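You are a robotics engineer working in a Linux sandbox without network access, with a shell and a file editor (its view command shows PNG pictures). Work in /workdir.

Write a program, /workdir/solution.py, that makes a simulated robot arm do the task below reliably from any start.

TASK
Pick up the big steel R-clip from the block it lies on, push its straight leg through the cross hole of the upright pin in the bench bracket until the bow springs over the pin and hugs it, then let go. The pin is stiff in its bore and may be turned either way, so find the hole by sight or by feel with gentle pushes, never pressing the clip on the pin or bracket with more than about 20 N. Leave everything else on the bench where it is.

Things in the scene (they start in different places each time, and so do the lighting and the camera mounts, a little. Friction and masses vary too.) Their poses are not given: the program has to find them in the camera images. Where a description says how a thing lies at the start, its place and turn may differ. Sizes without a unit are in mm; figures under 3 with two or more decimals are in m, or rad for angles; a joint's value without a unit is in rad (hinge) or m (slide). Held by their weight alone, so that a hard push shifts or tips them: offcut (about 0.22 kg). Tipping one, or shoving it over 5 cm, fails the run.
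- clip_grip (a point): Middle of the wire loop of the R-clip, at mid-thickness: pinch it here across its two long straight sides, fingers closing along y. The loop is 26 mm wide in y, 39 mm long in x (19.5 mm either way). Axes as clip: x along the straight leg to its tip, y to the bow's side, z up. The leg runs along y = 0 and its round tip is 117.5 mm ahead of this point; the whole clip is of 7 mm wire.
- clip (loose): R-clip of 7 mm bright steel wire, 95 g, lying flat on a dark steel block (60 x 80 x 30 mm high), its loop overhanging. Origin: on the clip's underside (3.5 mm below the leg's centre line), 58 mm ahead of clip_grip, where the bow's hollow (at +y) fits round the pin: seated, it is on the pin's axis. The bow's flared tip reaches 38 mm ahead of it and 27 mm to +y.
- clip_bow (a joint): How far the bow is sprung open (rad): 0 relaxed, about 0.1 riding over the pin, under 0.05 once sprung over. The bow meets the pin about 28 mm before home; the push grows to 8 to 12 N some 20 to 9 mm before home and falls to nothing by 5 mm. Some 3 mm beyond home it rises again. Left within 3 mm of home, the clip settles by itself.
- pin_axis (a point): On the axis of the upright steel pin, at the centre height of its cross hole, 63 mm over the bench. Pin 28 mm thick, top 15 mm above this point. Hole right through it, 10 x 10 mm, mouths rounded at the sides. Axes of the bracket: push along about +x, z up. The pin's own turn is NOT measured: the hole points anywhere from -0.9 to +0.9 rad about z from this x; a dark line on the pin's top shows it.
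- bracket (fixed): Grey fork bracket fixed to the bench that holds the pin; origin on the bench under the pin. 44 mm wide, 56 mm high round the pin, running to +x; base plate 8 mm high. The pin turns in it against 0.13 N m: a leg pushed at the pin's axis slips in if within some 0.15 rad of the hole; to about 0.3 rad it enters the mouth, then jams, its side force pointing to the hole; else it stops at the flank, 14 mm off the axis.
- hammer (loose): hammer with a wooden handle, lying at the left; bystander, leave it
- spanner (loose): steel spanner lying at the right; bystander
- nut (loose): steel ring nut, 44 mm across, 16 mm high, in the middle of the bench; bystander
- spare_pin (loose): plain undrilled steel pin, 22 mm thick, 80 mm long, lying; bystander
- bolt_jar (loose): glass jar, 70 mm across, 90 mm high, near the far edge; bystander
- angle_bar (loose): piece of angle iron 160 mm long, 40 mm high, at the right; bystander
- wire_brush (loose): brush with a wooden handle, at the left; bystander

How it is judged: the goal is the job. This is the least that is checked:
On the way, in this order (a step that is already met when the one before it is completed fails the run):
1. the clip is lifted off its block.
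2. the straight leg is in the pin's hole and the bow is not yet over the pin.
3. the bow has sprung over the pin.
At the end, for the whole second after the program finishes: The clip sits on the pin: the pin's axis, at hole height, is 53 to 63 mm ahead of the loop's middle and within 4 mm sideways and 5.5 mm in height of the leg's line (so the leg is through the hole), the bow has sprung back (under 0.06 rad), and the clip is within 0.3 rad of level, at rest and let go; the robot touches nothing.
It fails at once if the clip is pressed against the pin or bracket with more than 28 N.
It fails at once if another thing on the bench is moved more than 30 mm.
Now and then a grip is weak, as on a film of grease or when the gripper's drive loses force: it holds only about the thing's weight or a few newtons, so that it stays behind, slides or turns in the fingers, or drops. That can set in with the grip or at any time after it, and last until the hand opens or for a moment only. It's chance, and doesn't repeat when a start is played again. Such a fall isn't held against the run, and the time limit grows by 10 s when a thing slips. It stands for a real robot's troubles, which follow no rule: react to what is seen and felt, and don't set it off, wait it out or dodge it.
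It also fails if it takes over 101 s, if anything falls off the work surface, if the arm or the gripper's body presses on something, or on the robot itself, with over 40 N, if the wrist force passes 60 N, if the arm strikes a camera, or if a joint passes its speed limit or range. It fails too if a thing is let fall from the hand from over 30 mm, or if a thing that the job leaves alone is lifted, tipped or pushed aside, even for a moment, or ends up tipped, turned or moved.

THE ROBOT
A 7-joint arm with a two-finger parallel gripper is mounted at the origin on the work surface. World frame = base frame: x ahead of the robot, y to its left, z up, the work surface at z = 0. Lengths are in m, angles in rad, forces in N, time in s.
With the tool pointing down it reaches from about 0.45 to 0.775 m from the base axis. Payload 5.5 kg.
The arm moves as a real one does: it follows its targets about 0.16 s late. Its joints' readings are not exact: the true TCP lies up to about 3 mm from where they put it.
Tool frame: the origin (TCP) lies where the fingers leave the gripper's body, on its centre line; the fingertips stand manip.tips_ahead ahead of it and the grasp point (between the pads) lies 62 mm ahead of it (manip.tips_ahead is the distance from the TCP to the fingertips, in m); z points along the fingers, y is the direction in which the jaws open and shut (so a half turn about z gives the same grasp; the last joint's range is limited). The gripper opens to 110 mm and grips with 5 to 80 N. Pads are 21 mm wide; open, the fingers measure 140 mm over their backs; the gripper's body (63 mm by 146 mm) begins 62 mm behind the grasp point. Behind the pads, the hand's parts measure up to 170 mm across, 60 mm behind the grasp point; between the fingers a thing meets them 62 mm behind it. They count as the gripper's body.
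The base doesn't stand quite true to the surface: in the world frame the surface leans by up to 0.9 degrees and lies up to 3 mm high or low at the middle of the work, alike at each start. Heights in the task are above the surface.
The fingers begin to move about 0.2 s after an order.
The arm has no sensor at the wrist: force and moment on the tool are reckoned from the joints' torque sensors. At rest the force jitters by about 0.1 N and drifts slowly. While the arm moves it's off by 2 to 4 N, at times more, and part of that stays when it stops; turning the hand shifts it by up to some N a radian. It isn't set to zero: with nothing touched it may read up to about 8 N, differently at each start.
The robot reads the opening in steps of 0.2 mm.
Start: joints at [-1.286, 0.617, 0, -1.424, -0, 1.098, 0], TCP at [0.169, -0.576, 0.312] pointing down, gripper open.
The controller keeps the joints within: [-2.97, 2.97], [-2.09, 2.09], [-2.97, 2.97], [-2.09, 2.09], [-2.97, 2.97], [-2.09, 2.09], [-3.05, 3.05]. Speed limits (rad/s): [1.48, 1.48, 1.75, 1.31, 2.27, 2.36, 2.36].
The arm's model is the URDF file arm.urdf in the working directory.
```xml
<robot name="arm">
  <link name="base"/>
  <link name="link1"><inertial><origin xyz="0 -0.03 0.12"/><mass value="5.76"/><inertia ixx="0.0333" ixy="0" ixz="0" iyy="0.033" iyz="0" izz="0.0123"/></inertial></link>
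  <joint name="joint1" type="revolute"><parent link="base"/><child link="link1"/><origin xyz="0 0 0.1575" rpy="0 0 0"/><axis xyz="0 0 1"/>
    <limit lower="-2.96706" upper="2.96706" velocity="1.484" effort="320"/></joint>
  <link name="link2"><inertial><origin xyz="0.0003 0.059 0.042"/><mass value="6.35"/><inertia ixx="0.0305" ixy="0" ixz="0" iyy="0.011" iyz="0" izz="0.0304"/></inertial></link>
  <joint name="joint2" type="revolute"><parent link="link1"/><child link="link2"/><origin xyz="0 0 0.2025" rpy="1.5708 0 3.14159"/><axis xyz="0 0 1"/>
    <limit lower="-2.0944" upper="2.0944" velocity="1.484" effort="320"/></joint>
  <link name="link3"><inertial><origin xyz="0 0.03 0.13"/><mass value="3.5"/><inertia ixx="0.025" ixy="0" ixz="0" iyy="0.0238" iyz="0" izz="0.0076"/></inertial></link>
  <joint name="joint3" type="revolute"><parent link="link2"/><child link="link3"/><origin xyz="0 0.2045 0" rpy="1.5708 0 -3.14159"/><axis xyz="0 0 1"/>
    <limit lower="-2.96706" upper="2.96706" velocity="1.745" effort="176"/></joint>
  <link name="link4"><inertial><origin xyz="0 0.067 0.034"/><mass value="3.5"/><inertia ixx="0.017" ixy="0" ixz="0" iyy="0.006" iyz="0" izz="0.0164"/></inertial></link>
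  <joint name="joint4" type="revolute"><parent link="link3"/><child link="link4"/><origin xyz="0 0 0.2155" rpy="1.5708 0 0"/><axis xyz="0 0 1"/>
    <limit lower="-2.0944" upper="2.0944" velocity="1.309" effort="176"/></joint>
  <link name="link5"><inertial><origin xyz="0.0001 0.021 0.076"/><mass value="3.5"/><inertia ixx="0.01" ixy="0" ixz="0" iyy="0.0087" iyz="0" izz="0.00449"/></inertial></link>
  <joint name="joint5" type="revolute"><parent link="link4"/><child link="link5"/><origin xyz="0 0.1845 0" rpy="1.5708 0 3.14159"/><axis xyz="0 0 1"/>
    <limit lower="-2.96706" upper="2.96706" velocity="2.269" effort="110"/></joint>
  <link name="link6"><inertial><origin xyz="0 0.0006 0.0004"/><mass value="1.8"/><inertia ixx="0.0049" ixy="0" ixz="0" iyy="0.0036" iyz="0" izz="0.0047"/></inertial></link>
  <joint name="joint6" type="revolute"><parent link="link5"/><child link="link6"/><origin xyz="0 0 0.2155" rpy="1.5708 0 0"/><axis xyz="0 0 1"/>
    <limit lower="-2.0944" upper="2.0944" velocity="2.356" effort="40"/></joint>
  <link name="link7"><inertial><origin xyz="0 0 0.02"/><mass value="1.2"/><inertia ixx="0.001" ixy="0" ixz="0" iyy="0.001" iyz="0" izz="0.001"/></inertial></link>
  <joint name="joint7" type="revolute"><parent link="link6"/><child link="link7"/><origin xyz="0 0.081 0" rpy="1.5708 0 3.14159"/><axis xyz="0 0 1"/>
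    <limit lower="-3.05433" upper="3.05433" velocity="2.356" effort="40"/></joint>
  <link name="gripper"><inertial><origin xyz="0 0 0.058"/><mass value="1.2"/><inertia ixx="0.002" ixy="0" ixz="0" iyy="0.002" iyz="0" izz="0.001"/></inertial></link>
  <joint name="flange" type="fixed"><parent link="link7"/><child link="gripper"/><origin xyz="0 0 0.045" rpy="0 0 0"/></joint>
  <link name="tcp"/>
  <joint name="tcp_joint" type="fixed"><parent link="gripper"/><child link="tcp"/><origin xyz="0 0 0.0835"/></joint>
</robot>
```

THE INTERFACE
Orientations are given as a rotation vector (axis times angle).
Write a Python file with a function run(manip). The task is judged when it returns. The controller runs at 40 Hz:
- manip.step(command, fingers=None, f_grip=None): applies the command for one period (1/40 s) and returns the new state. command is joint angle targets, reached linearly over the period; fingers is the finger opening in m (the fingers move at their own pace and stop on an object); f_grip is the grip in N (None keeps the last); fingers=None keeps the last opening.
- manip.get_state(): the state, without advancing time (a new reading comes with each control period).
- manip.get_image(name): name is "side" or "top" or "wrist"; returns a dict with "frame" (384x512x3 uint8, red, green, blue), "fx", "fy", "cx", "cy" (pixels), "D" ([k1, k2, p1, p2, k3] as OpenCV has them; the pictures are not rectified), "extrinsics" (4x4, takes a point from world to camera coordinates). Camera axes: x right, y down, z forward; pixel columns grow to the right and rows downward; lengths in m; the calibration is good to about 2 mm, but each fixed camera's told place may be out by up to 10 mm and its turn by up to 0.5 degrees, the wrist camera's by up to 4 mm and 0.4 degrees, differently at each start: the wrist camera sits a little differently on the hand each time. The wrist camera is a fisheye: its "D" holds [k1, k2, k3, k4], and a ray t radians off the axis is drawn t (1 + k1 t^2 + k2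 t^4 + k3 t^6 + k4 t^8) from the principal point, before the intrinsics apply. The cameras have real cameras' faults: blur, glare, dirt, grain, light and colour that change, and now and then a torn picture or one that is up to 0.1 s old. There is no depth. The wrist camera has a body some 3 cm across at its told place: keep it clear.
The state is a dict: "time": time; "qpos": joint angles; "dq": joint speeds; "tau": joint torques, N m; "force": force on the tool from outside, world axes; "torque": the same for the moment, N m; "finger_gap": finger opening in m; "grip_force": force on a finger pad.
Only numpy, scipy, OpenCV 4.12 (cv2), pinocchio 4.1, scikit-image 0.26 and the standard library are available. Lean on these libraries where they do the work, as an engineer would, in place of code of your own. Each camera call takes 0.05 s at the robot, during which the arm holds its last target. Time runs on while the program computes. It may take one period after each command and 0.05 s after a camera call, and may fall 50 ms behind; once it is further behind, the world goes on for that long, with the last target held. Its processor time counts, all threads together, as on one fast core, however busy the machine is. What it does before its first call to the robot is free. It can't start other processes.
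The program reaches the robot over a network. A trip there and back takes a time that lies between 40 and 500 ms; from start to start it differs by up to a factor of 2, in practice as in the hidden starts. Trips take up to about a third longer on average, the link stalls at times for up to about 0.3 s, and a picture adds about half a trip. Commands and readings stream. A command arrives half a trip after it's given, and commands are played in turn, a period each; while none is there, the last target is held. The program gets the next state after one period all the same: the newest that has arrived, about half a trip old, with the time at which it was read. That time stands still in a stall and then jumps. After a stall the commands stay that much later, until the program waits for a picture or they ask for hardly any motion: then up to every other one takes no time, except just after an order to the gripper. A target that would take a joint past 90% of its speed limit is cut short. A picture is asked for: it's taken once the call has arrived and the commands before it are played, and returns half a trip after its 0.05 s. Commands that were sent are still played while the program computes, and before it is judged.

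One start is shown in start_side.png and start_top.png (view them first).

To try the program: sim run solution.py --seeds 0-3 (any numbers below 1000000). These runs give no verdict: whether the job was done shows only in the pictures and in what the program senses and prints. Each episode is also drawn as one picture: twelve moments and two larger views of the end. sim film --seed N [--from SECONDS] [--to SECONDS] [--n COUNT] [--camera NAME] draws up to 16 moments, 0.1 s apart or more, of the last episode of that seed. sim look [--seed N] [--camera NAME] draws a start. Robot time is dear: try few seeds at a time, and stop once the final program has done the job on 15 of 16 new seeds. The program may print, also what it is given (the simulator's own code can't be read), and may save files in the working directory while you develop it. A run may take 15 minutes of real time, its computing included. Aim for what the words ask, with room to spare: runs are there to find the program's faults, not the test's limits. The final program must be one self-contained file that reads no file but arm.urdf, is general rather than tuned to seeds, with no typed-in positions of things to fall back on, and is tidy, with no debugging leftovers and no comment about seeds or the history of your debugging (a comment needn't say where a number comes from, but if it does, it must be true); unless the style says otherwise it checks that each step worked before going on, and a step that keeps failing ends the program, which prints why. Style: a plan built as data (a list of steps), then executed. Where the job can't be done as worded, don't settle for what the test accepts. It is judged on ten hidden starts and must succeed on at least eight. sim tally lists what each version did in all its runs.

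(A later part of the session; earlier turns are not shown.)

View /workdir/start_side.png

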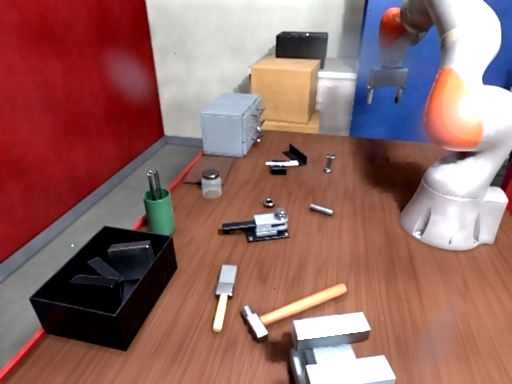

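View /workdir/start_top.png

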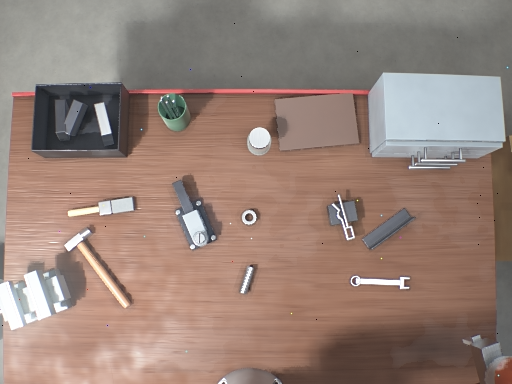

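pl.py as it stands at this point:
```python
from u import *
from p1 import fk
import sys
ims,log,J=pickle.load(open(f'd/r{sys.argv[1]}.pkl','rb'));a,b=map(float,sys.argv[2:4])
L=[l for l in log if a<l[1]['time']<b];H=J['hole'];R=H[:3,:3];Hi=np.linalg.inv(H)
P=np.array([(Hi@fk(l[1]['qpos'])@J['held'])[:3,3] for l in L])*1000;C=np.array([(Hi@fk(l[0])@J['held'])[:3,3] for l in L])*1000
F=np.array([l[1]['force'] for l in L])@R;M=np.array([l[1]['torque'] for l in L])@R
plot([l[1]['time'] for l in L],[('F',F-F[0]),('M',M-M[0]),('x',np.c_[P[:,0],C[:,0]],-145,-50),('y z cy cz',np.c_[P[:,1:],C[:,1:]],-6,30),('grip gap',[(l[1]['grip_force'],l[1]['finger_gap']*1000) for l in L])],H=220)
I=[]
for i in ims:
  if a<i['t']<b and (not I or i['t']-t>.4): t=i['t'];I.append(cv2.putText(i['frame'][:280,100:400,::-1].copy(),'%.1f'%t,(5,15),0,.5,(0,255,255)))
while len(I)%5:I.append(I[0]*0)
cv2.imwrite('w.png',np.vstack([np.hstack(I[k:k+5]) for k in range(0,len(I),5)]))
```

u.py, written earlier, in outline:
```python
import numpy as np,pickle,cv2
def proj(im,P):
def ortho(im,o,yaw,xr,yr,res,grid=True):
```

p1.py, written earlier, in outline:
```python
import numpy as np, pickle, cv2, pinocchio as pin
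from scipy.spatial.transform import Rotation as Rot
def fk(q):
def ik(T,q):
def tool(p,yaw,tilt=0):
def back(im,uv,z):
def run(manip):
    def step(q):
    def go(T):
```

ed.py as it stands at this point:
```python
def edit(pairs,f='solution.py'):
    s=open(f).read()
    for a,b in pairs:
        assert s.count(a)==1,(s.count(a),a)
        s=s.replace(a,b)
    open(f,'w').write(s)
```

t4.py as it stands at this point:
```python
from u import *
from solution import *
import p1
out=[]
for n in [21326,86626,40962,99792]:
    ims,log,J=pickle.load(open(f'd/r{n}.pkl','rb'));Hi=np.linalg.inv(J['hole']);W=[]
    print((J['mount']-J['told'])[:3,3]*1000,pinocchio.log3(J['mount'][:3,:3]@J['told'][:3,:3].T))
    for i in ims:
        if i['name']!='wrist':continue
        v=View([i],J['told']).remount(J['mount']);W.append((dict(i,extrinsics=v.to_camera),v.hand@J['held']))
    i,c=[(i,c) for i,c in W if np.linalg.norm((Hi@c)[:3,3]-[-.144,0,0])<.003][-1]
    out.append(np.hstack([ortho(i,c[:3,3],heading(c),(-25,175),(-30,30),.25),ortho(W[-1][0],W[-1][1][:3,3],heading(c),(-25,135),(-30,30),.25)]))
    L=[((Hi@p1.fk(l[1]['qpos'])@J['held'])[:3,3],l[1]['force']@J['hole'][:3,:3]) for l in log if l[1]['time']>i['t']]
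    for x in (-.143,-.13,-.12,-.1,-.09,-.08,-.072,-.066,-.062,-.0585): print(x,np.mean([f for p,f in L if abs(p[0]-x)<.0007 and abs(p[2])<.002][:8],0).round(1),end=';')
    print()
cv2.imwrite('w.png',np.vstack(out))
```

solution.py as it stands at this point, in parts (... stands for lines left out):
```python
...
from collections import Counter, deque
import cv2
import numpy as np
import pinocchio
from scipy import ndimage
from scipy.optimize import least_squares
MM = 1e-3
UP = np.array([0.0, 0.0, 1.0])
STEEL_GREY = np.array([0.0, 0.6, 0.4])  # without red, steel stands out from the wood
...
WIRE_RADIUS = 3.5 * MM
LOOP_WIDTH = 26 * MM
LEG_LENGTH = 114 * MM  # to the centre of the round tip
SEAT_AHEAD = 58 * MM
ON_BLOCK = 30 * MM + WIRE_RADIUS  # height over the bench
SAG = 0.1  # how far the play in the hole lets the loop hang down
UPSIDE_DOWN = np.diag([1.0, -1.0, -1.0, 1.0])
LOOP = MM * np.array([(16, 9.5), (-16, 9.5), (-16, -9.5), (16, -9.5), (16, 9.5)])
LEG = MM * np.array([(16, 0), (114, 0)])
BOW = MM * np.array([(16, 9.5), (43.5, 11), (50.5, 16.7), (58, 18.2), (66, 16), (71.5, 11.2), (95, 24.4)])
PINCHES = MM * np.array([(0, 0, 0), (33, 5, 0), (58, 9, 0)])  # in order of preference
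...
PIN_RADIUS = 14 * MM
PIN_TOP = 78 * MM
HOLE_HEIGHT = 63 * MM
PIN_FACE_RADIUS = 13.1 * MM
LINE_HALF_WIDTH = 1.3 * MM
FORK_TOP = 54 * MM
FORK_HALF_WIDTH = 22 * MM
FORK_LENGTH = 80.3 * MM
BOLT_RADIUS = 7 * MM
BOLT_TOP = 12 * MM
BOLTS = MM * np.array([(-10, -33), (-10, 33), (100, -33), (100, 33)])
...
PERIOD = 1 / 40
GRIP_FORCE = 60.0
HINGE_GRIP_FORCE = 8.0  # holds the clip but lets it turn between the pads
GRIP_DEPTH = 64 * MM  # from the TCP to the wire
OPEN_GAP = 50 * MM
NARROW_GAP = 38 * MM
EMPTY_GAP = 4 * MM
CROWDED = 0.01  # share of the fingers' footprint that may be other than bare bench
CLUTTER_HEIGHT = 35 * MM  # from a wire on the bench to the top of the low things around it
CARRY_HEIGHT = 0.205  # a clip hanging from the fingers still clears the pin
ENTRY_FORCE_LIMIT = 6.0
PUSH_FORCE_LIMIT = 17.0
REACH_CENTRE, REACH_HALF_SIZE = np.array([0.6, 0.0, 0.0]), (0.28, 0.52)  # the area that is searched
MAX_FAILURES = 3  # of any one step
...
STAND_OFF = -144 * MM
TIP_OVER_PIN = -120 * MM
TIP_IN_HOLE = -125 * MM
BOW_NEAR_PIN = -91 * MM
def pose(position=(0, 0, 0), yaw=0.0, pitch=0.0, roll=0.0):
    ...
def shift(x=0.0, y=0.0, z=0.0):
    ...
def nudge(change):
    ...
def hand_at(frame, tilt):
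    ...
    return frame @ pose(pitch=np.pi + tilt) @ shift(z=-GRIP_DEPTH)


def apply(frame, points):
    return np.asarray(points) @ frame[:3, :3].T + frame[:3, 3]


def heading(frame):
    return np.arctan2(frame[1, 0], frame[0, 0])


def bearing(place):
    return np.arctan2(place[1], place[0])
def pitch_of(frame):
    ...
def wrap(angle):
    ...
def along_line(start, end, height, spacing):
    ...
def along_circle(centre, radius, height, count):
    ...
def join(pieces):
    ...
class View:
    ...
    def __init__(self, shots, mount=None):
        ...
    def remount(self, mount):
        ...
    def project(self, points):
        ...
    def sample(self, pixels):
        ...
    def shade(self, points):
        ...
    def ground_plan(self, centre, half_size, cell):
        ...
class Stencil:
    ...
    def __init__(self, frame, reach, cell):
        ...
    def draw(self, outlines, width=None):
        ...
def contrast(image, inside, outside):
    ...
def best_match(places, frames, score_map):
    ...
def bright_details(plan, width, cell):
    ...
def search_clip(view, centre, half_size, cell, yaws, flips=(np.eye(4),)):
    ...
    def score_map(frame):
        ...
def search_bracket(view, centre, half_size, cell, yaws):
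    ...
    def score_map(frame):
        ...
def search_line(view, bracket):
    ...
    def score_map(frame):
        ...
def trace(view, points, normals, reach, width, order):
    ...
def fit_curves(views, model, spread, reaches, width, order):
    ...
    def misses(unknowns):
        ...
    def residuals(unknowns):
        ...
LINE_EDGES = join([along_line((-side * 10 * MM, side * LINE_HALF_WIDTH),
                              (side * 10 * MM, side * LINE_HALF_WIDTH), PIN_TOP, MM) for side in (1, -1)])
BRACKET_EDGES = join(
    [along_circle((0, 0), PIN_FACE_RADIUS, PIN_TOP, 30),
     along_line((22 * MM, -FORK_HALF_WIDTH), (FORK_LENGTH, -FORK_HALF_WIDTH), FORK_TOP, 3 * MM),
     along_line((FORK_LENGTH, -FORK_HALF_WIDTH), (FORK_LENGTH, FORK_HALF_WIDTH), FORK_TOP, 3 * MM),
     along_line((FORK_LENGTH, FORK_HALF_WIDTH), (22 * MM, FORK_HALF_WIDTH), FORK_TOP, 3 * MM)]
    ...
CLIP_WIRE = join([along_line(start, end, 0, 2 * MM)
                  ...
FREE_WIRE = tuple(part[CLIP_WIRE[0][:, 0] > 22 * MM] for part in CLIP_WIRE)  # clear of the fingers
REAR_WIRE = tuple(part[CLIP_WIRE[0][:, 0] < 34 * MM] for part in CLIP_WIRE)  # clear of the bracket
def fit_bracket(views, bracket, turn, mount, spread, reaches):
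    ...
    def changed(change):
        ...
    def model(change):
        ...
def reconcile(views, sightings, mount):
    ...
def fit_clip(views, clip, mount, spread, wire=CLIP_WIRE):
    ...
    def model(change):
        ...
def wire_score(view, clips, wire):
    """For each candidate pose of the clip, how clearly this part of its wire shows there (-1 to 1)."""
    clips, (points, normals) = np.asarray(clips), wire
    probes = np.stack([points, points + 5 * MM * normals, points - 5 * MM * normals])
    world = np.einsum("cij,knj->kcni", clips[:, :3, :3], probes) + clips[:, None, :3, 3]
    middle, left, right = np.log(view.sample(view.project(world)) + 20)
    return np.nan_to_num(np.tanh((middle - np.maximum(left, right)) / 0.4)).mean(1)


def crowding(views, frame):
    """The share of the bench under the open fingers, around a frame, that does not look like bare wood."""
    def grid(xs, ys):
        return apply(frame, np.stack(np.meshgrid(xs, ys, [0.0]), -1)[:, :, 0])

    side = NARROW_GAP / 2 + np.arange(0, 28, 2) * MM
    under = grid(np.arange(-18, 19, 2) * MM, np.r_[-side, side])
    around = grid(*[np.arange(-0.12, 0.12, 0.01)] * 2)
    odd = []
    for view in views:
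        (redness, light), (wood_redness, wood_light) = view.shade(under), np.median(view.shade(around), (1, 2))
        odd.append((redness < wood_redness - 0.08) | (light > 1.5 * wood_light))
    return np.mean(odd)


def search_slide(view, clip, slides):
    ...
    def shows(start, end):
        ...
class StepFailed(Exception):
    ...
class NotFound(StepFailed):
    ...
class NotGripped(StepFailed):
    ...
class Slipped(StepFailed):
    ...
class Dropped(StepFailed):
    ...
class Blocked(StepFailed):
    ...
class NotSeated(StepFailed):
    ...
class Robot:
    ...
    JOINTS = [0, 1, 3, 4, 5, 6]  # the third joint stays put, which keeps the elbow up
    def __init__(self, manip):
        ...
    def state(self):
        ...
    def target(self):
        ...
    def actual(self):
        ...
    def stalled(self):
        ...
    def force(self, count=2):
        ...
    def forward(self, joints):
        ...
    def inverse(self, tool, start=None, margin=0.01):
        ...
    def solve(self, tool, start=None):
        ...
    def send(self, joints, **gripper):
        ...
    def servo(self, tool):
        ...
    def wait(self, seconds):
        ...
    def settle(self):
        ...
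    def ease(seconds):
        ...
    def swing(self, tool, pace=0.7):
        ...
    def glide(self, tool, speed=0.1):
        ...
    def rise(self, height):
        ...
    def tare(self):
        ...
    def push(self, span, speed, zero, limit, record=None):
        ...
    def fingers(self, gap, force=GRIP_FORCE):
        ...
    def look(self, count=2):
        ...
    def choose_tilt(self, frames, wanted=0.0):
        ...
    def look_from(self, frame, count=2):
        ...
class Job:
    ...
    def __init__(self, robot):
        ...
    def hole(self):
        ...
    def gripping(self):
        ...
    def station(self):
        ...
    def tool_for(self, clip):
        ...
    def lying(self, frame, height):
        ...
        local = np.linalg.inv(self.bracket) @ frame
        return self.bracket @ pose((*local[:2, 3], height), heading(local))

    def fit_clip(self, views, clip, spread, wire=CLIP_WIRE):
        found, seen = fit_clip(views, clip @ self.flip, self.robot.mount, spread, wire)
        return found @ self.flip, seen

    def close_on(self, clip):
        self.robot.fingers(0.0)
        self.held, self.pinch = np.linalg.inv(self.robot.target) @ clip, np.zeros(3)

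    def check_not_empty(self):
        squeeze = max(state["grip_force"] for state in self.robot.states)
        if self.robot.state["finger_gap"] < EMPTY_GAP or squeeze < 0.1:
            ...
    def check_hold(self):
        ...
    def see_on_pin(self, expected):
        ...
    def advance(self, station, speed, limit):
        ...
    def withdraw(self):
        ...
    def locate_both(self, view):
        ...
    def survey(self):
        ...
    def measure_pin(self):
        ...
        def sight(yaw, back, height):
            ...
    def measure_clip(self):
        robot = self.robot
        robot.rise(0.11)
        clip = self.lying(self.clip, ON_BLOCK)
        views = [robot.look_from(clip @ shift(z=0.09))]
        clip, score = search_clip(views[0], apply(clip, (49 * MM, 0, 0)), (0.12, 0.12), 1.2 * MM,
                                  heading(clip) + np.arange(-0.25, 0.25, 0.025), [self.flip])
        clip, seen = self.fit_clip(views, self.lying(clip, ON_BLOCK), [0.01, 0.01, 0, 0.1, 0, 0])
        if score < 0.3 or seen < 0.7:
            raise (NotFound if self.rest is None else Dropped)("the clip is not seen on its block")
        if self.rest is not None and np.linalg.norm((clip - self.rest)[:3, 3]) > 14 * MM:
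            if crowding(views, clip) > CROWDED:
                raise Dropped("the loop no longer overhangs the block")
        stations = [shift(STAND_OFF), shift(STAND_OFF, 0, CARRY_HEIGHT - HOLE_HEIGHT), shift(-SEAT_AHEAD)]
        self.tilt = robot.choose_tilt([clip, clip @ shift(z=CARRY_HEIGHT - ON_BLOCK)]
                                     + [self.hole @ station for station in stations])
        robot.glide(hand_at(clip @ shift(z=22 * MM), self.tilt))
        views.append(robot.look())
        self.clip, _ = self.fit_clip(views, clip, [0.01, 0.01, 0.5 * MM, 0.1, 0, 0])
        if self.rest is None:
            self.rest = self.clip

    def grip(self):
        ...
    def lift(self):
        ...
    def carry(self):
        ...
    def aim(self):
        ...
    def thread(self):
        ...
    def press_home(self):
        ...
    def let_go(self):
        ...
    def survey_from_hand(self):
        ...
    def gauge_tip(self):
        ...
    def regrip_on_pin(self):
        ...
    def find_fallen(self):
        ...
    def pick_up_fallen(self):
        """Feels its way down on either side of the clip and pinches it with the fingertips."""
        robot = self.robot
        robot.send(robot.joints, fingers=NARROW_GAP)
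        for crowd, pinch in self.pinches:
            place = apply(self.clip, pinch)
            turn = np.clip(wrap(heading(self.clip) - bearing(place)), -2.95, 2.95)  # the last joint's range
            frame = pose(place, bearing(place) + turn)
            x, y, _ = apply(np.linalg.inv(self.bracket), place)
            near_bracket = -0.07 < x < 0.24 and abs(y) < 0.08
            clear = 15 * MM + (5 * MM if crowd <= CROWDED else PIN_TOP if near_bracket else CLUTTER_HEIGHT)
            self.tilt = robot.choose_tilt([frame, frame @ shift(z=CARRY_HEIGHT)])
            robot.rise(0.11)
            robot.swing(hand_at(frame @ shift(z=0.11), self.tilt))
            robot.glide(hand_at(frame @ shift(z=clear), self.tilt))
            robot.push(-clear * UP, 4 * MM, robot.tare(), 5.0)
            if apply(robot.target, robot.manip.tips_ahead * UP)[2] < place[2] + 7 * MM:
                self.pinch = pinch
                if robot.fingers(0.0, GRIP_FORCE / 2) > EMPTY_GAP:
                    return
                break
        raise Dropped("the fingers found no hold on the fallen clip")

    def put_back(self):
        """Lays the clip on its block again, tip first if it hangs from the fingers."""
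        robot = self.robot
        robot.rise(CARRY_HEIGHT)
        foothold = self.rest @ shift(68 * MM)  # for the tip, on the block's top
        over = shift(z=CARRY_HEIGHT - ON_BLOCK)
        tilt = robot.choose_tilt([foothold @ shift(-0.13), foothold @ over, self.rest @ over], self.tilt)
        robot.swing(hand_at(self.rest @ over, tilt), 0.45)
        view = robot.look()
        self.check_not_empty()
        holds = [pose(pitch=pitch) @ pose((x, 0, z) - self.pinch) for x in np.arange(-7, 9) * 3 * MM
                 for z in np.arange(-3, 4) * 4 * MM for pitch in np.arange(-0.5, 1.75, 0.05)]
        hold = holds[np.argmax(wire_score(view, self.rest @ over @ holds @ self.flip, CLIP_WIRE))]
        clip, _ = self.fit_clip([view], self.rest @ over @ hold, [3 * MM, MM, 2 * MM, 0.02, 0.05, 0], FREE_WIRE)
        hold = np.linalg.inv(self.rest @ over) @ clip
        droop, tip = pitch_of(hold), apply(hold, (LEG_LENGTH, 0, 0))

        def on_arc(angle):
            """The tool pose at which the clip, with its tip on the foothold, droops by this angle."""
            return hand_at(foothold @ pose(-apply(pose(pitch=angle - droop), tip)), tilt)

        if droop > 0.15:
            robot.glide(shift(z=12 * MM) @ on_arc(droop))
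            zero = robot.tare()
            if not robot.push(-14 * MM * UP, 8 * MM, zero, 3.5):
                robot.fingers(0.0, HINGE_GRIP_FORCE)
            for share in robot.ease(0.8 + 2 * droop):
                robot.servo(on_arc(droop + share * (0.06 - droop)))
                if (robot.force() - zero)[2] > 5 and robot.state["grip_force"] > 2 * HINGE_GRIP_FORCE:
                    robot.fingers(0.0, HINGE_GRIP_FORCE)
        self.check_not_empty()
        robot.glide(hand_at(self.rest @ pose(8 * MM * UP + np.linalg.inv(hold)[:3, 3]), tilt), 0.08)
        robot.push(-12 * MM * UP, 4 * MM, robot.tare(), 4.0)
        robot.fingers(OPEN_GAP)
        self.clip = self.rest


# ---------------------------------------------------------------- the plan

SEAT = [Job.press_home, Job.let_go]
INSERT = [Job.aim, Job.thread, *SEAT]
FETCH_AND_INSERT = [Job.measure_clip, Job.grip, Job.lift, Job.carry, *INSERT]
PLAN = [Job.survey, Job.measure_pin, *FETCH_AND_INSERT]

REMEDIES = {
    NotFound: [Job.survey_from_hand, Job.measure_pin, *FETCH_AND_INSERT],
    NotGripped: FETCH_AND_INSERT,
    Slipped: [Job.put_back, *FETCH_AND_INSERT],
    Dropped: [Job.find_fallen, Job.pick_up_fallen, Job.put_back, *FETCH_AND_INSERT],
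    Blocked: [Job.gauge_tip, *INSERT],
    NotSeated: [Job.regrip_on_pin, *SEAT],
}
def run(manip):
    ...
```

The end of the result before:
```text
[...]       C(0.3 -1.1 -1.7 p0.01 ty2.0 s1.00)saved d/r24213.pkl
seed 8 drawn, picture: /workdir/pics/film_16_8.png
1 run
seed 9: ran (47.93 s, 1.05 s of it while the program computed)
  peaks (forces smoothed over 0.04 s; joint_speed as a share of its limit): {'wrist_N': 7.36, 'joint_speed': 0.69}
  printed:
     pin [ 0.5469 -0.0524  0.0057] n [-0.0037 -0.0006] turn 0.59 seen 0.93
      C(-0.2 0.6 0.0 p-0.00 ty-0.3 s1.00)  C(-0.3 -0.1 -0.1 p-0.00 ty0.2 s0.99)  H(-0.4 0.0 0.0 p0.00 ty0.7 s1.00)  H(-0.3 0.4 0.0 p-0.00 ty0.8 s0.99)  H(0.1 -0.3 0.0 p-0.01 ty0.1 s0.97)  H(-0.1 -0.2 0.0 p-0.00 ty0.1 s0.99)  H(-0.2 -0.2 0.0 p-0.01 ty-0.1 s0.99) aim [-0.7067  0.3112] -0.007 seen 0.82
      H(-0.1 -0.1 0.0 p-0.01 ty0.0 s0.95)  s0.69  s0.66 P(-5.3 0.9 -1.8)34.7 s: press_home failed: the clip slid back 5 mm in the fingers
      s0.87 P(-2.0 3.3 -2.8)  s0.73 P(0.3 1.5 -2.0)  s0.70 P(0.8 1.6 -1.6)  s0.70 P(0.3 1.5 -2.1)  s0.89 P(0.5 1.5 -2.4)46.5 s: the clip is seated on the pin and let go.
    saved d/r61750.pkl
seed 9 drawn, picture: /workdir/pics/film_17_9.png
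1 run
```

```bash
cd /workdir; python pl.py 24213 22 101; sim film --seed 8 --from 27 --to 35 --n 16 --camera side; python - <<'E'
from u import *
import p1
ims,log,J=pickle.load(open('d/r24213.pkl','rb'))
L=[l for l in log if 20<l[1]['time']<68];Ci=np.linalg.inv(J['rest'])
plot([l[1]['time'] for l in L],[('tips',[(Ci@p1.fk(l[1]['qpos'])@[0,0,.064,1])[:3]*1000 for l in L],-60,180),('F',[l[1]['force'] for l in L]),('g',[(l[1]['grip_force'],l[1]['finger_gap']*1000) for l in L])])
E
cp pics/$(ls -t pics | head -1) f.png
```

View /workdir/w.png

View /workdir/m.png

View /workdir/f.png

```text
picture: /workdir/pics/part_2_8.png
```

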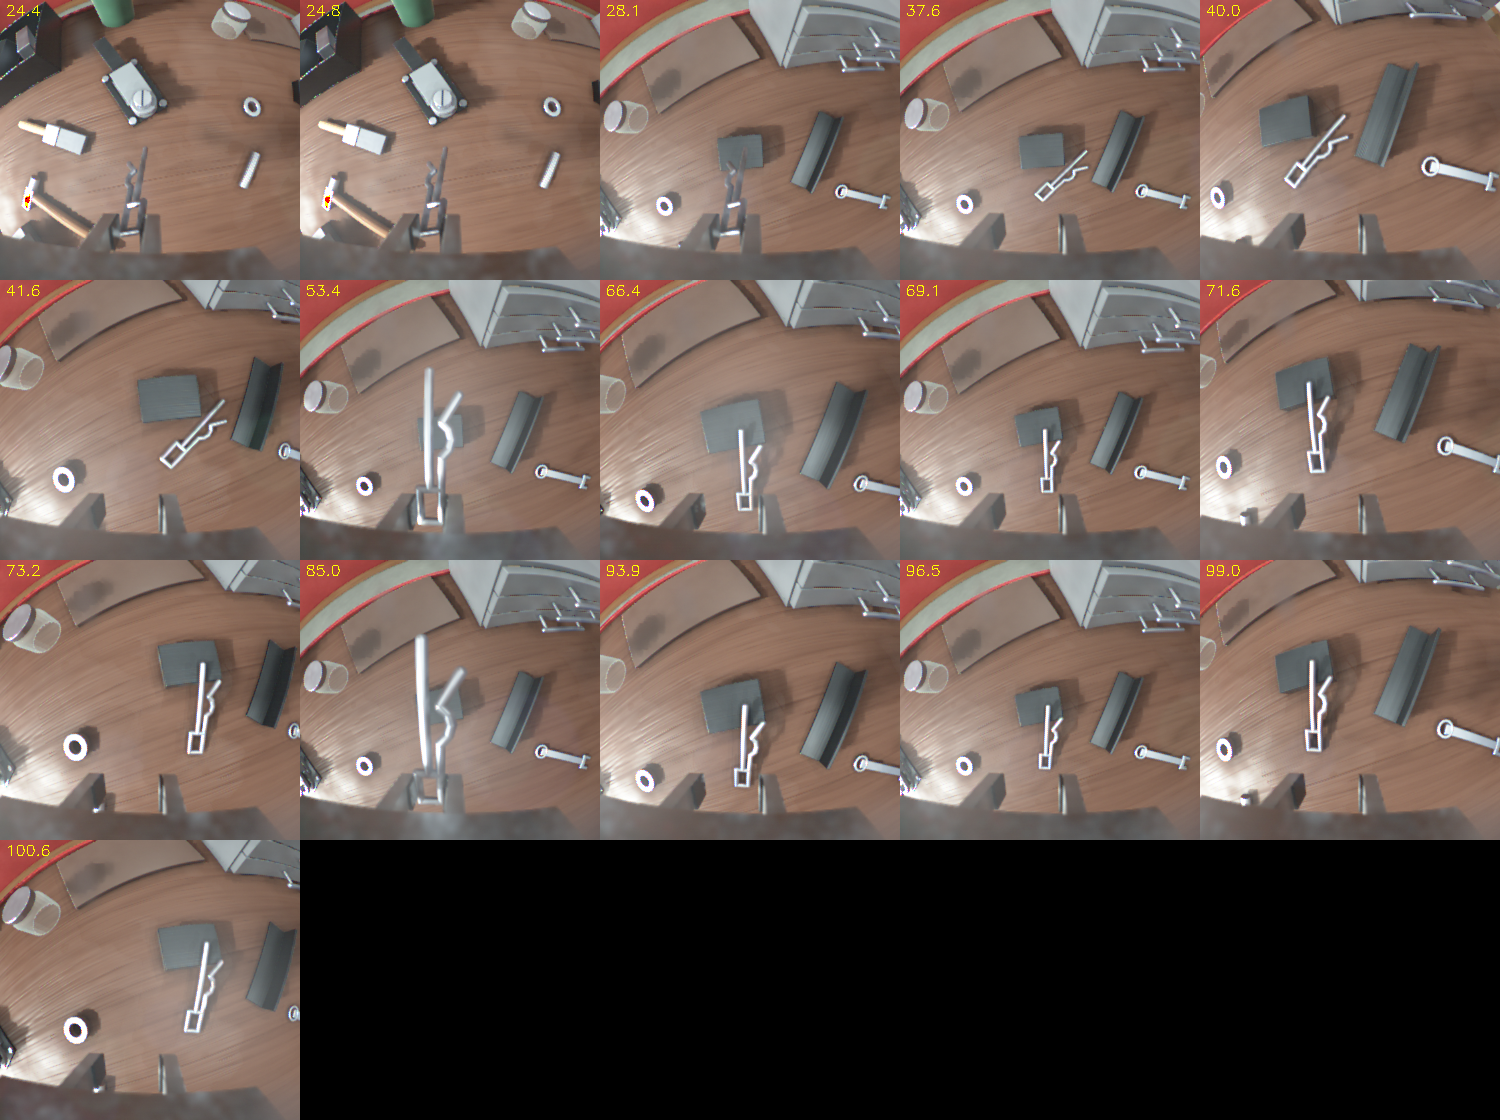

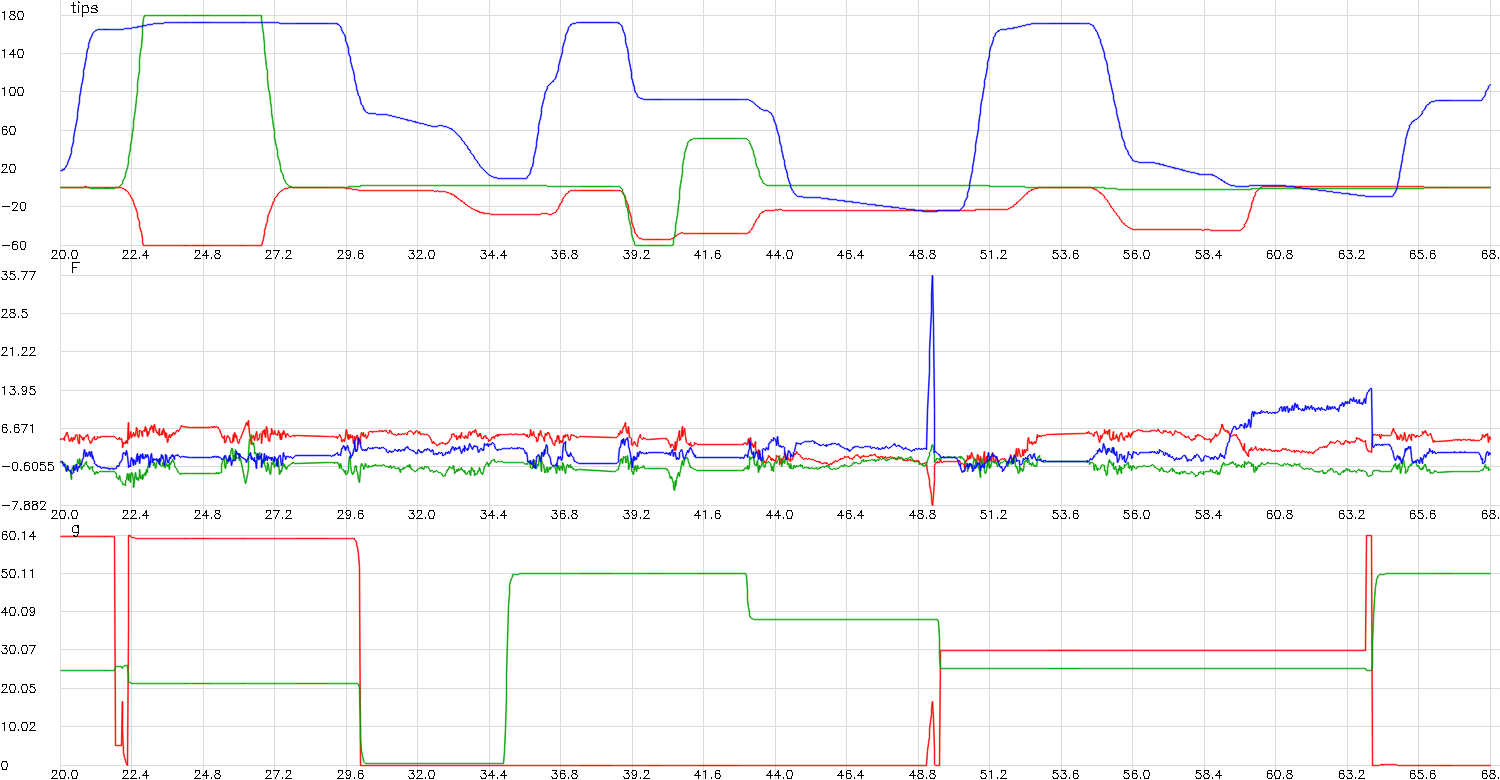

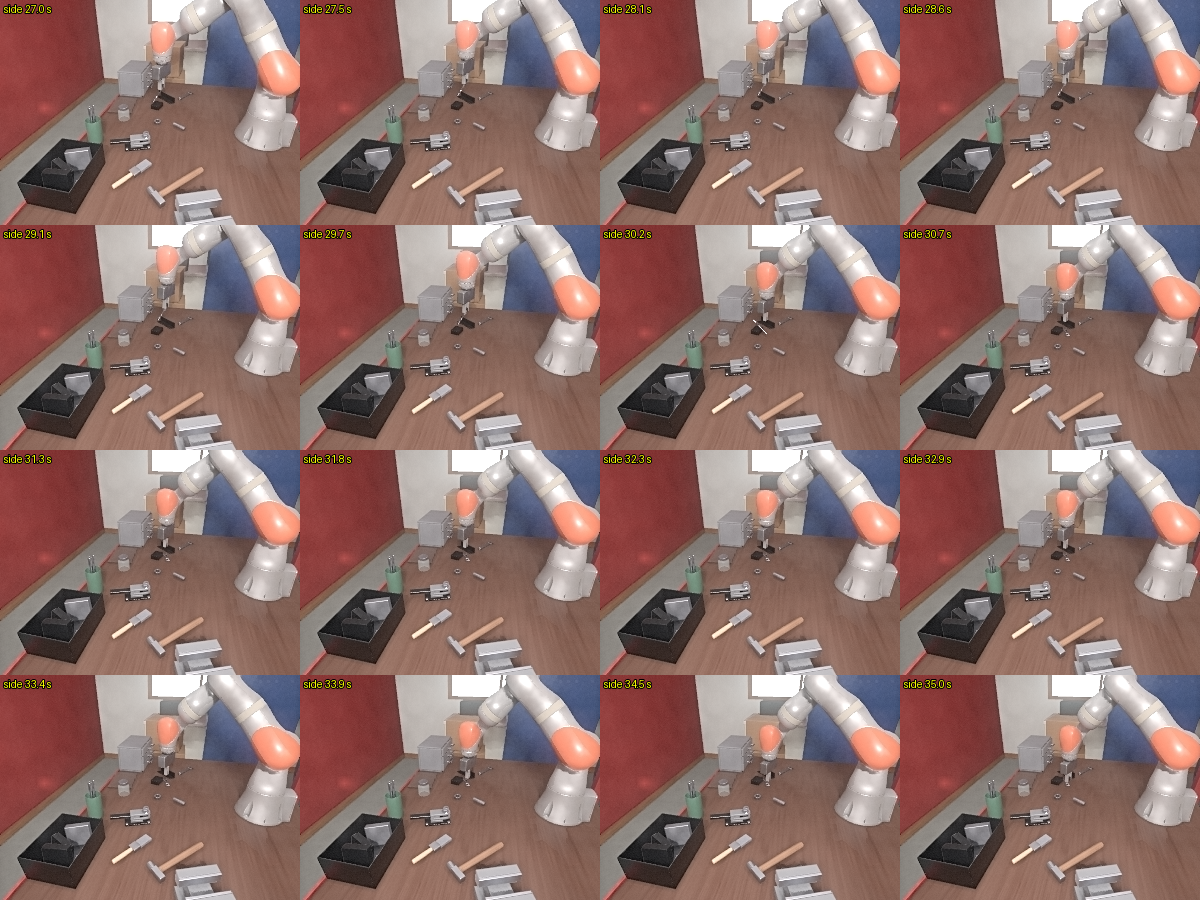

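```bash
cd /workdir; python - <<'E'
from ed import edit
s=open('solution.py').read()
a=s.index("    def put_back");b=s.index("\n\n# ---------------------------------------------------------------- the plan")
s=s[:a]+'''    def put_back(self):
        """Lays the clip on its block again, tip first if it hangs from the fingers."""
        robot = self.robot
        berth = self.rest @ shift(6 * MM)  # a little further onto the block than it was found
        foothold = self.rest @ shift(68 * MM)  # for the tip, on the block's top
        over = shift(z=CARRY_HEIGHT - ON_BLOCK)
        tilt = robot.choose_tilt([foothold @ shift(-0.13), foothold @ over, berth @ over], self.tilt)
        robot.rise(CARRY_HEIGHT)
        views = [robot.look()]
        robot.swing(hand_at(berth @ over, tilt), 0.5)
        views.append(robot.look())
        self.check_not_empty()
        hold = hand_at(np.eye(4), tilt) @ search_hold(views, self.held, self.pinch, self.flip)
        droop, tip = pitch_of(hold), apply(hold, (LEG_LENGTH, 0, 0))

        def on_arc(angle):
            """The tool pose at which the clip, with its tip on the foothold, droops by this angle."""
            return hand_at(foothold @ pose(-apply(pose(pitch=angle - droop), tip)), tilt)

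        above_berth = hand_at(berth @ pose(8 * MM * UP + np.linalg.inv(hold)[:3, 3]), tilt)
        if droop > 0.12:
            robot.glide(shift(z=14 * MM) @ on_arc(droop))
            zero = robot.tare()
            if not robot.push(-18 * MM * UP, 8 * MM, zero, 3.5):
                robot.fingers(0.0, HINGE_GRIP_FORCE)
            for share in robot.ease(0.8 + 2 * droop):
                robot.servo(on_arc(droop + share * (0.06 - droop)))
                if (robot.force() - zero)[2] > 4.5 and robot.state["grip_force"] > 3 * HINGE_GRIP_FORCE:
                    robot.fingers(0.0, HINGE_GRIP_FORCE)
            self.check_not_empty()
            robot.glide(above_berth, 0.05)
        else:
            robot.glide(above_berth)
            zero = robot.tare()
        robot.push(-9 * MM * UP, 4 * MM, zero, 6.0)
        robot.fingers(OPEN_GAP)
        self.clip = berth
'''+s[b:]
open('solution.py','w').write(s)
edit([
('''def crowding(''','''def search_hold(views, held, pinch, flip):
    """The clip's pose in the tool frame after it has swung about its pinched point and slid from `held`.

    A hanging clip mirrors the bench and may be darker than what lies behind it, so this looks
    for the wire's two outlines in any colour.
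    """
    moves = np.array([(pitch, slide * MM) for pitch in np.arange(-0.3, 1.8, 0.03) for slide in range(-12, 27, 3)])
    holds = np.array([held @ pose(pinch, 0, pitch) @ pose((slide, 0, 0) - pinch) for pitch, slide in moves])
    points, normals = FREE_WIRE
    probes = points + MM * np.array([-5, -2, 2, 5])[:, None, None] * normals
    scores = -0.03 * np.abs(moves[:, 0]) - 2.0 * np.abs(moves[:, 1])  # small moves are the likelier
    for view in views:
        pixels = view.project(apply_all(view.hand @ holds @ flip, probes)).astype(np.float32)
        colours = np.log([cv2.remap(view.colour, part, None, cv2.INTER_LINEAR) + 20 for part in pixels])
        outlines = np.tanh(np.linalg.norm(colours[::2] - colours[1::2], axis=-1) / 0.2)
        scores += outlines.prod(0).mean(1) / len(views)
    return holds[scores.argmax()]


def crowding('''),
('''    clips, (points, normals) = np.asarray(clips), wire
''','''    points, normals = wire
'''),
('''    world = np.einsum("cij,knj->kcni", clips[:, :3, :3], probes) + clips[:, None, :3, 3]
    middle, left, right = np.log(view.sample(view.project(world)) + 20)''','''    middle, left, right = np.log(view.sample(view.project(apply_all(clips, probes))) + 20)'''),
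('''def heading(''','''def apply_all(frames, curves):
    """Several curves in several frames, indexed by curve, frame and point."""
    frames = np.asarray(frames)
    return curves[:, None] @ frames[:, :3, :3].transpose(0, 2, 1) + frames[:, None, :3, 3]


def heading('''),
("frame = pose(place, bearing(place) + turn)","frame = pose(place, bearing(place) + turn, pitch_of(pose(yaw=-heading(self.clip)) @ self.clip))"),
("[frame, frame @ shift(z=CARRY_HEIGHT)]","[frame, shift(z=CARRY_HEIGHT) @ frame]"),
("frame @ shift(z=0.11)","shift(z=0.11) @ frame"),("frame @ shift(z=clear)","shift(z=clear) @ frame"),
('''                self.pinch = pinch
                if robot.fingers(0.0, GRIP_FORCE / 2) > EMPTY_GAP:
                    return
                break
        raise Dropped("the fingers found no hold on the fallen clip")''','''                self.close_on(self.clip, pinch, GRIP_FORCE / 2)
                self.check_not_empty()
                return
        raise Dropped("the fingers find no room beside the fallen clip")'''),
('''    def close_on(self, clip):
        self.robot.fingers(0.0)''','''    def close_on(self, clip, pinch=PINCHES[0], force=GRIP_FORCE):
        self.robot.fingers(0.0, force)'''),
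("@ clip, np.zeros(3)","@ clip, pinch"),
("[:3, 3]) > 14 * MM","[:3, 3]) > 15 * MM"),
])
E
cat > t6.py <<'E'
from u import *
from solution import *
out=[]
for n,ts,fl,pi,dz in [(24213,(24.4,28.1),0,0,0),(24213,(28.1,),0,0,0),(24213,(24.4,),0,0,0),(24213,(53.4,),1,0,-.006),(62272,(21.8,),0,0,0),(58260,(70.1,),0,2,-.006),(58260,(19.8,),0,0,0),(86626,(47.5,),0,0,0)]:
    ims,log,J=pickle.load(open(f'd/r{n}.pkl','rb'))
    W=[min(ims,key=lambda i:abs(i['t']-t)) for t in ts];V=[View([i],J['told']).remount(J['mount']) for i in W]
    F=UPSIDE_DOWN if fl else np.eye(4);h0=np.linalg.inv(hand_at(np.eye(4),0))@shift(z=dz)
    h=search_hold(V,h0,PINCHES[pi],F);d=np.linalg.inv(h0)@h;print(n,ts,pitch_of(d),d[:3,3])
    I=cv2.resize(W[-1]['frame'][70:260,170:290,::-1],None,fx=3,fy=3,interpolation=cv2.INTER_CUBIC)
    for q in (V[-1].project(apply(V[-1].hand@h@F,CLIP_WIRE[0][::2]))-[170,70]+.5)*3-.5: cv2.circle(I,tuple(q.round().astype(int)),1,(0,0,255),-1)
    out.append(I)
cv2.imwrite('w.png',np.vstack([np.hstack(out[:4]),np.hstack(out[4:])]))
E
python t6.py
```

View /workdir/w.png

```text
24213 (24.4, 28.1) 1.3799999999999983 [ 0.004   0.     -0.0206]
24213 (28.1,) 1.3799999999999983 [-0.0023  0.      0.0118]
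24213 (24.4,) 1.3799999999999983 [ 0.0046  0.     -0.0236]
24213 (53.4,) -0.09000000000000019 [0. 0. 0.]
62272 (21.8,) 0.11999999999999962 [-0.003   0.      0.0004]
58260 (70.1,) 1.6799999999999984 [0.0627 0.     0.0427]
58260 (19.8,) -0.030000000000000245 [0. 0. 0.]
86626 (47.5,) 0.08999999999999965 [0. 0. 0.]
```

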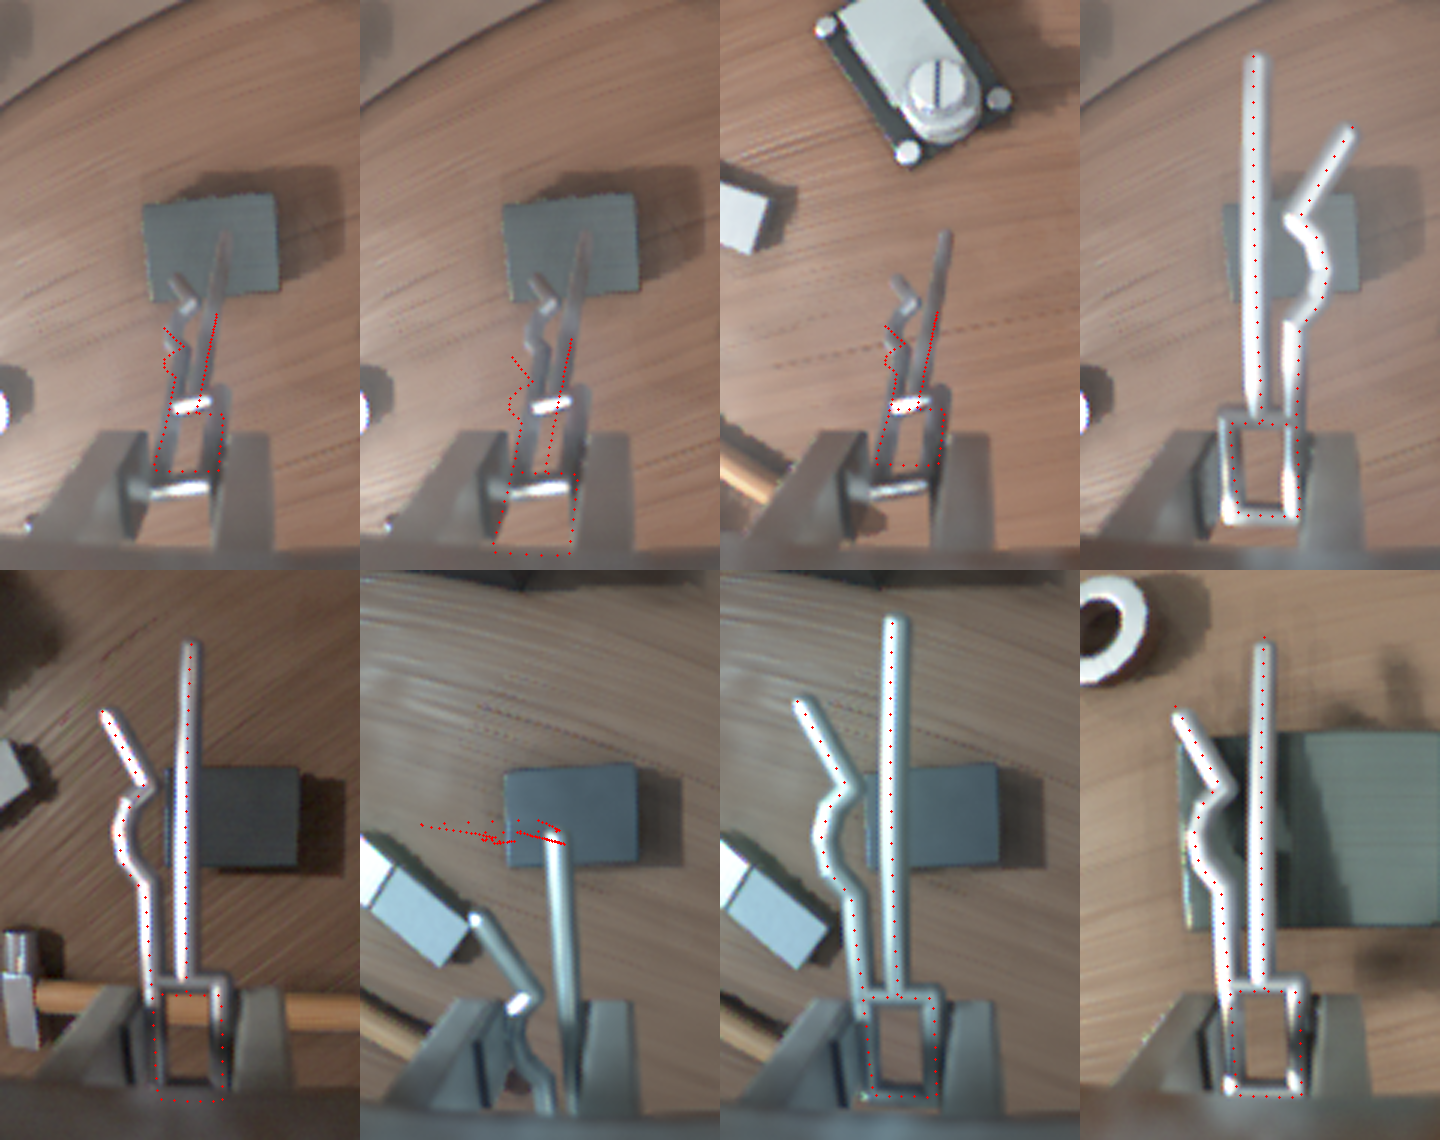

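```bash
cd /workdir; python - <<'E'
from ed import edit
s=open('solution.py').read()
a=s.index("    moves = np.array([(pitch, slide");b=s.index("def crowding(")
s=s[:a]+'''    moves = np.array([(pitch, slide * MM, sink * MM) for pitch in np.arange(-0.3, 1.8, 0.05)
                      for slide in range(-12, 24, 3) for sink in (0, 5, 10)])
    holds = np.array([shift(z=sink) @ held @ pose(pinch, 0, pitch) @ pose((slide, 0, 0) - pinch)
                      for pitch, slide, sink in moves])
    beyond_tip = along_line((LEG_LENGTH + 7 * MM, 0), (LEG_LENGTH + 27 * MM, 0), 0, 0.5 * MM)
    points, normals = join([FREE_WIRE, beyond_tip])
    votes = np.where(points[:, 0] > LEG_LENGTH, -1, 1) / (len(FREE_WIRE[0]) * len(views))
    probes = points + MM * np.array([-5, -2, 2, 5])[:, None, None] * normals
    scores = -np.abs(moves) @ (0.02, 2.0, 4.0)  # small moves are the likelier
    for view in views:
        pixels = view.project(apply_all(view.hand @ holds @ flip, probes)).astype(np.float32)
        colours = np.log([cv2.remap(view.colour, part, None, cv2.INTER_LINEAR) + 20 for part in pixels])
        scores += np.tanh(np.linalg.norm(colours[::2] - colours[1::2], axis=-1) / 0.2).prod(0) @ votes
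    return holds[scores.argmax()]


'''+s[b:]
open('solution.py','w').write(s)
edit([('''        hold = hand_at(np.eye(4), tilt) @ search_hold(views, self.held, self.pinch, self.flip)
''','''        rough = views[-1].hand @ search_hold(views, self.held, self.pinch, self.flip)
        fine, seen = self.fit_clip(views[-1:], rough, [3 * MM, MM, 0, 0.01, 0.08, 0], FREE_WIRE)
        hold = np.linalg.inv(berth @ over) @ (fine if seen > 0.85 else rough)
''')])
E
sed -i 's/@shift(z=dz)/@shift(z=dz)@pose(-PINCHES[pi])/' t6.py; python t6.py
```

View /workdir/w.png

```text
24213 (24.4, 28.1) 1.4999999999999996 [-0.0008  0.      0.012 ]
24213 (28.1,) 1.3999999999999997 [-0.0015  0.      0.0089]
24213 (24.4,) 1.5499999999999996 [-0.0002  0.      0.012 ]
24213 (53.4,) -0.10000000000000003 [0. 0. 0.]
62272 (21.8,) 0.1499999999999999 [-0.003   0.      0.0004]
58260 (70.1,) -0.25 [ 0.0047  0.     -0.0136]
58260 (19.8,) -0.050000000000000044 [0. 0. 0.]
86626 (47.5,) 0.09999999999999991 [0. 0. 0.]
```

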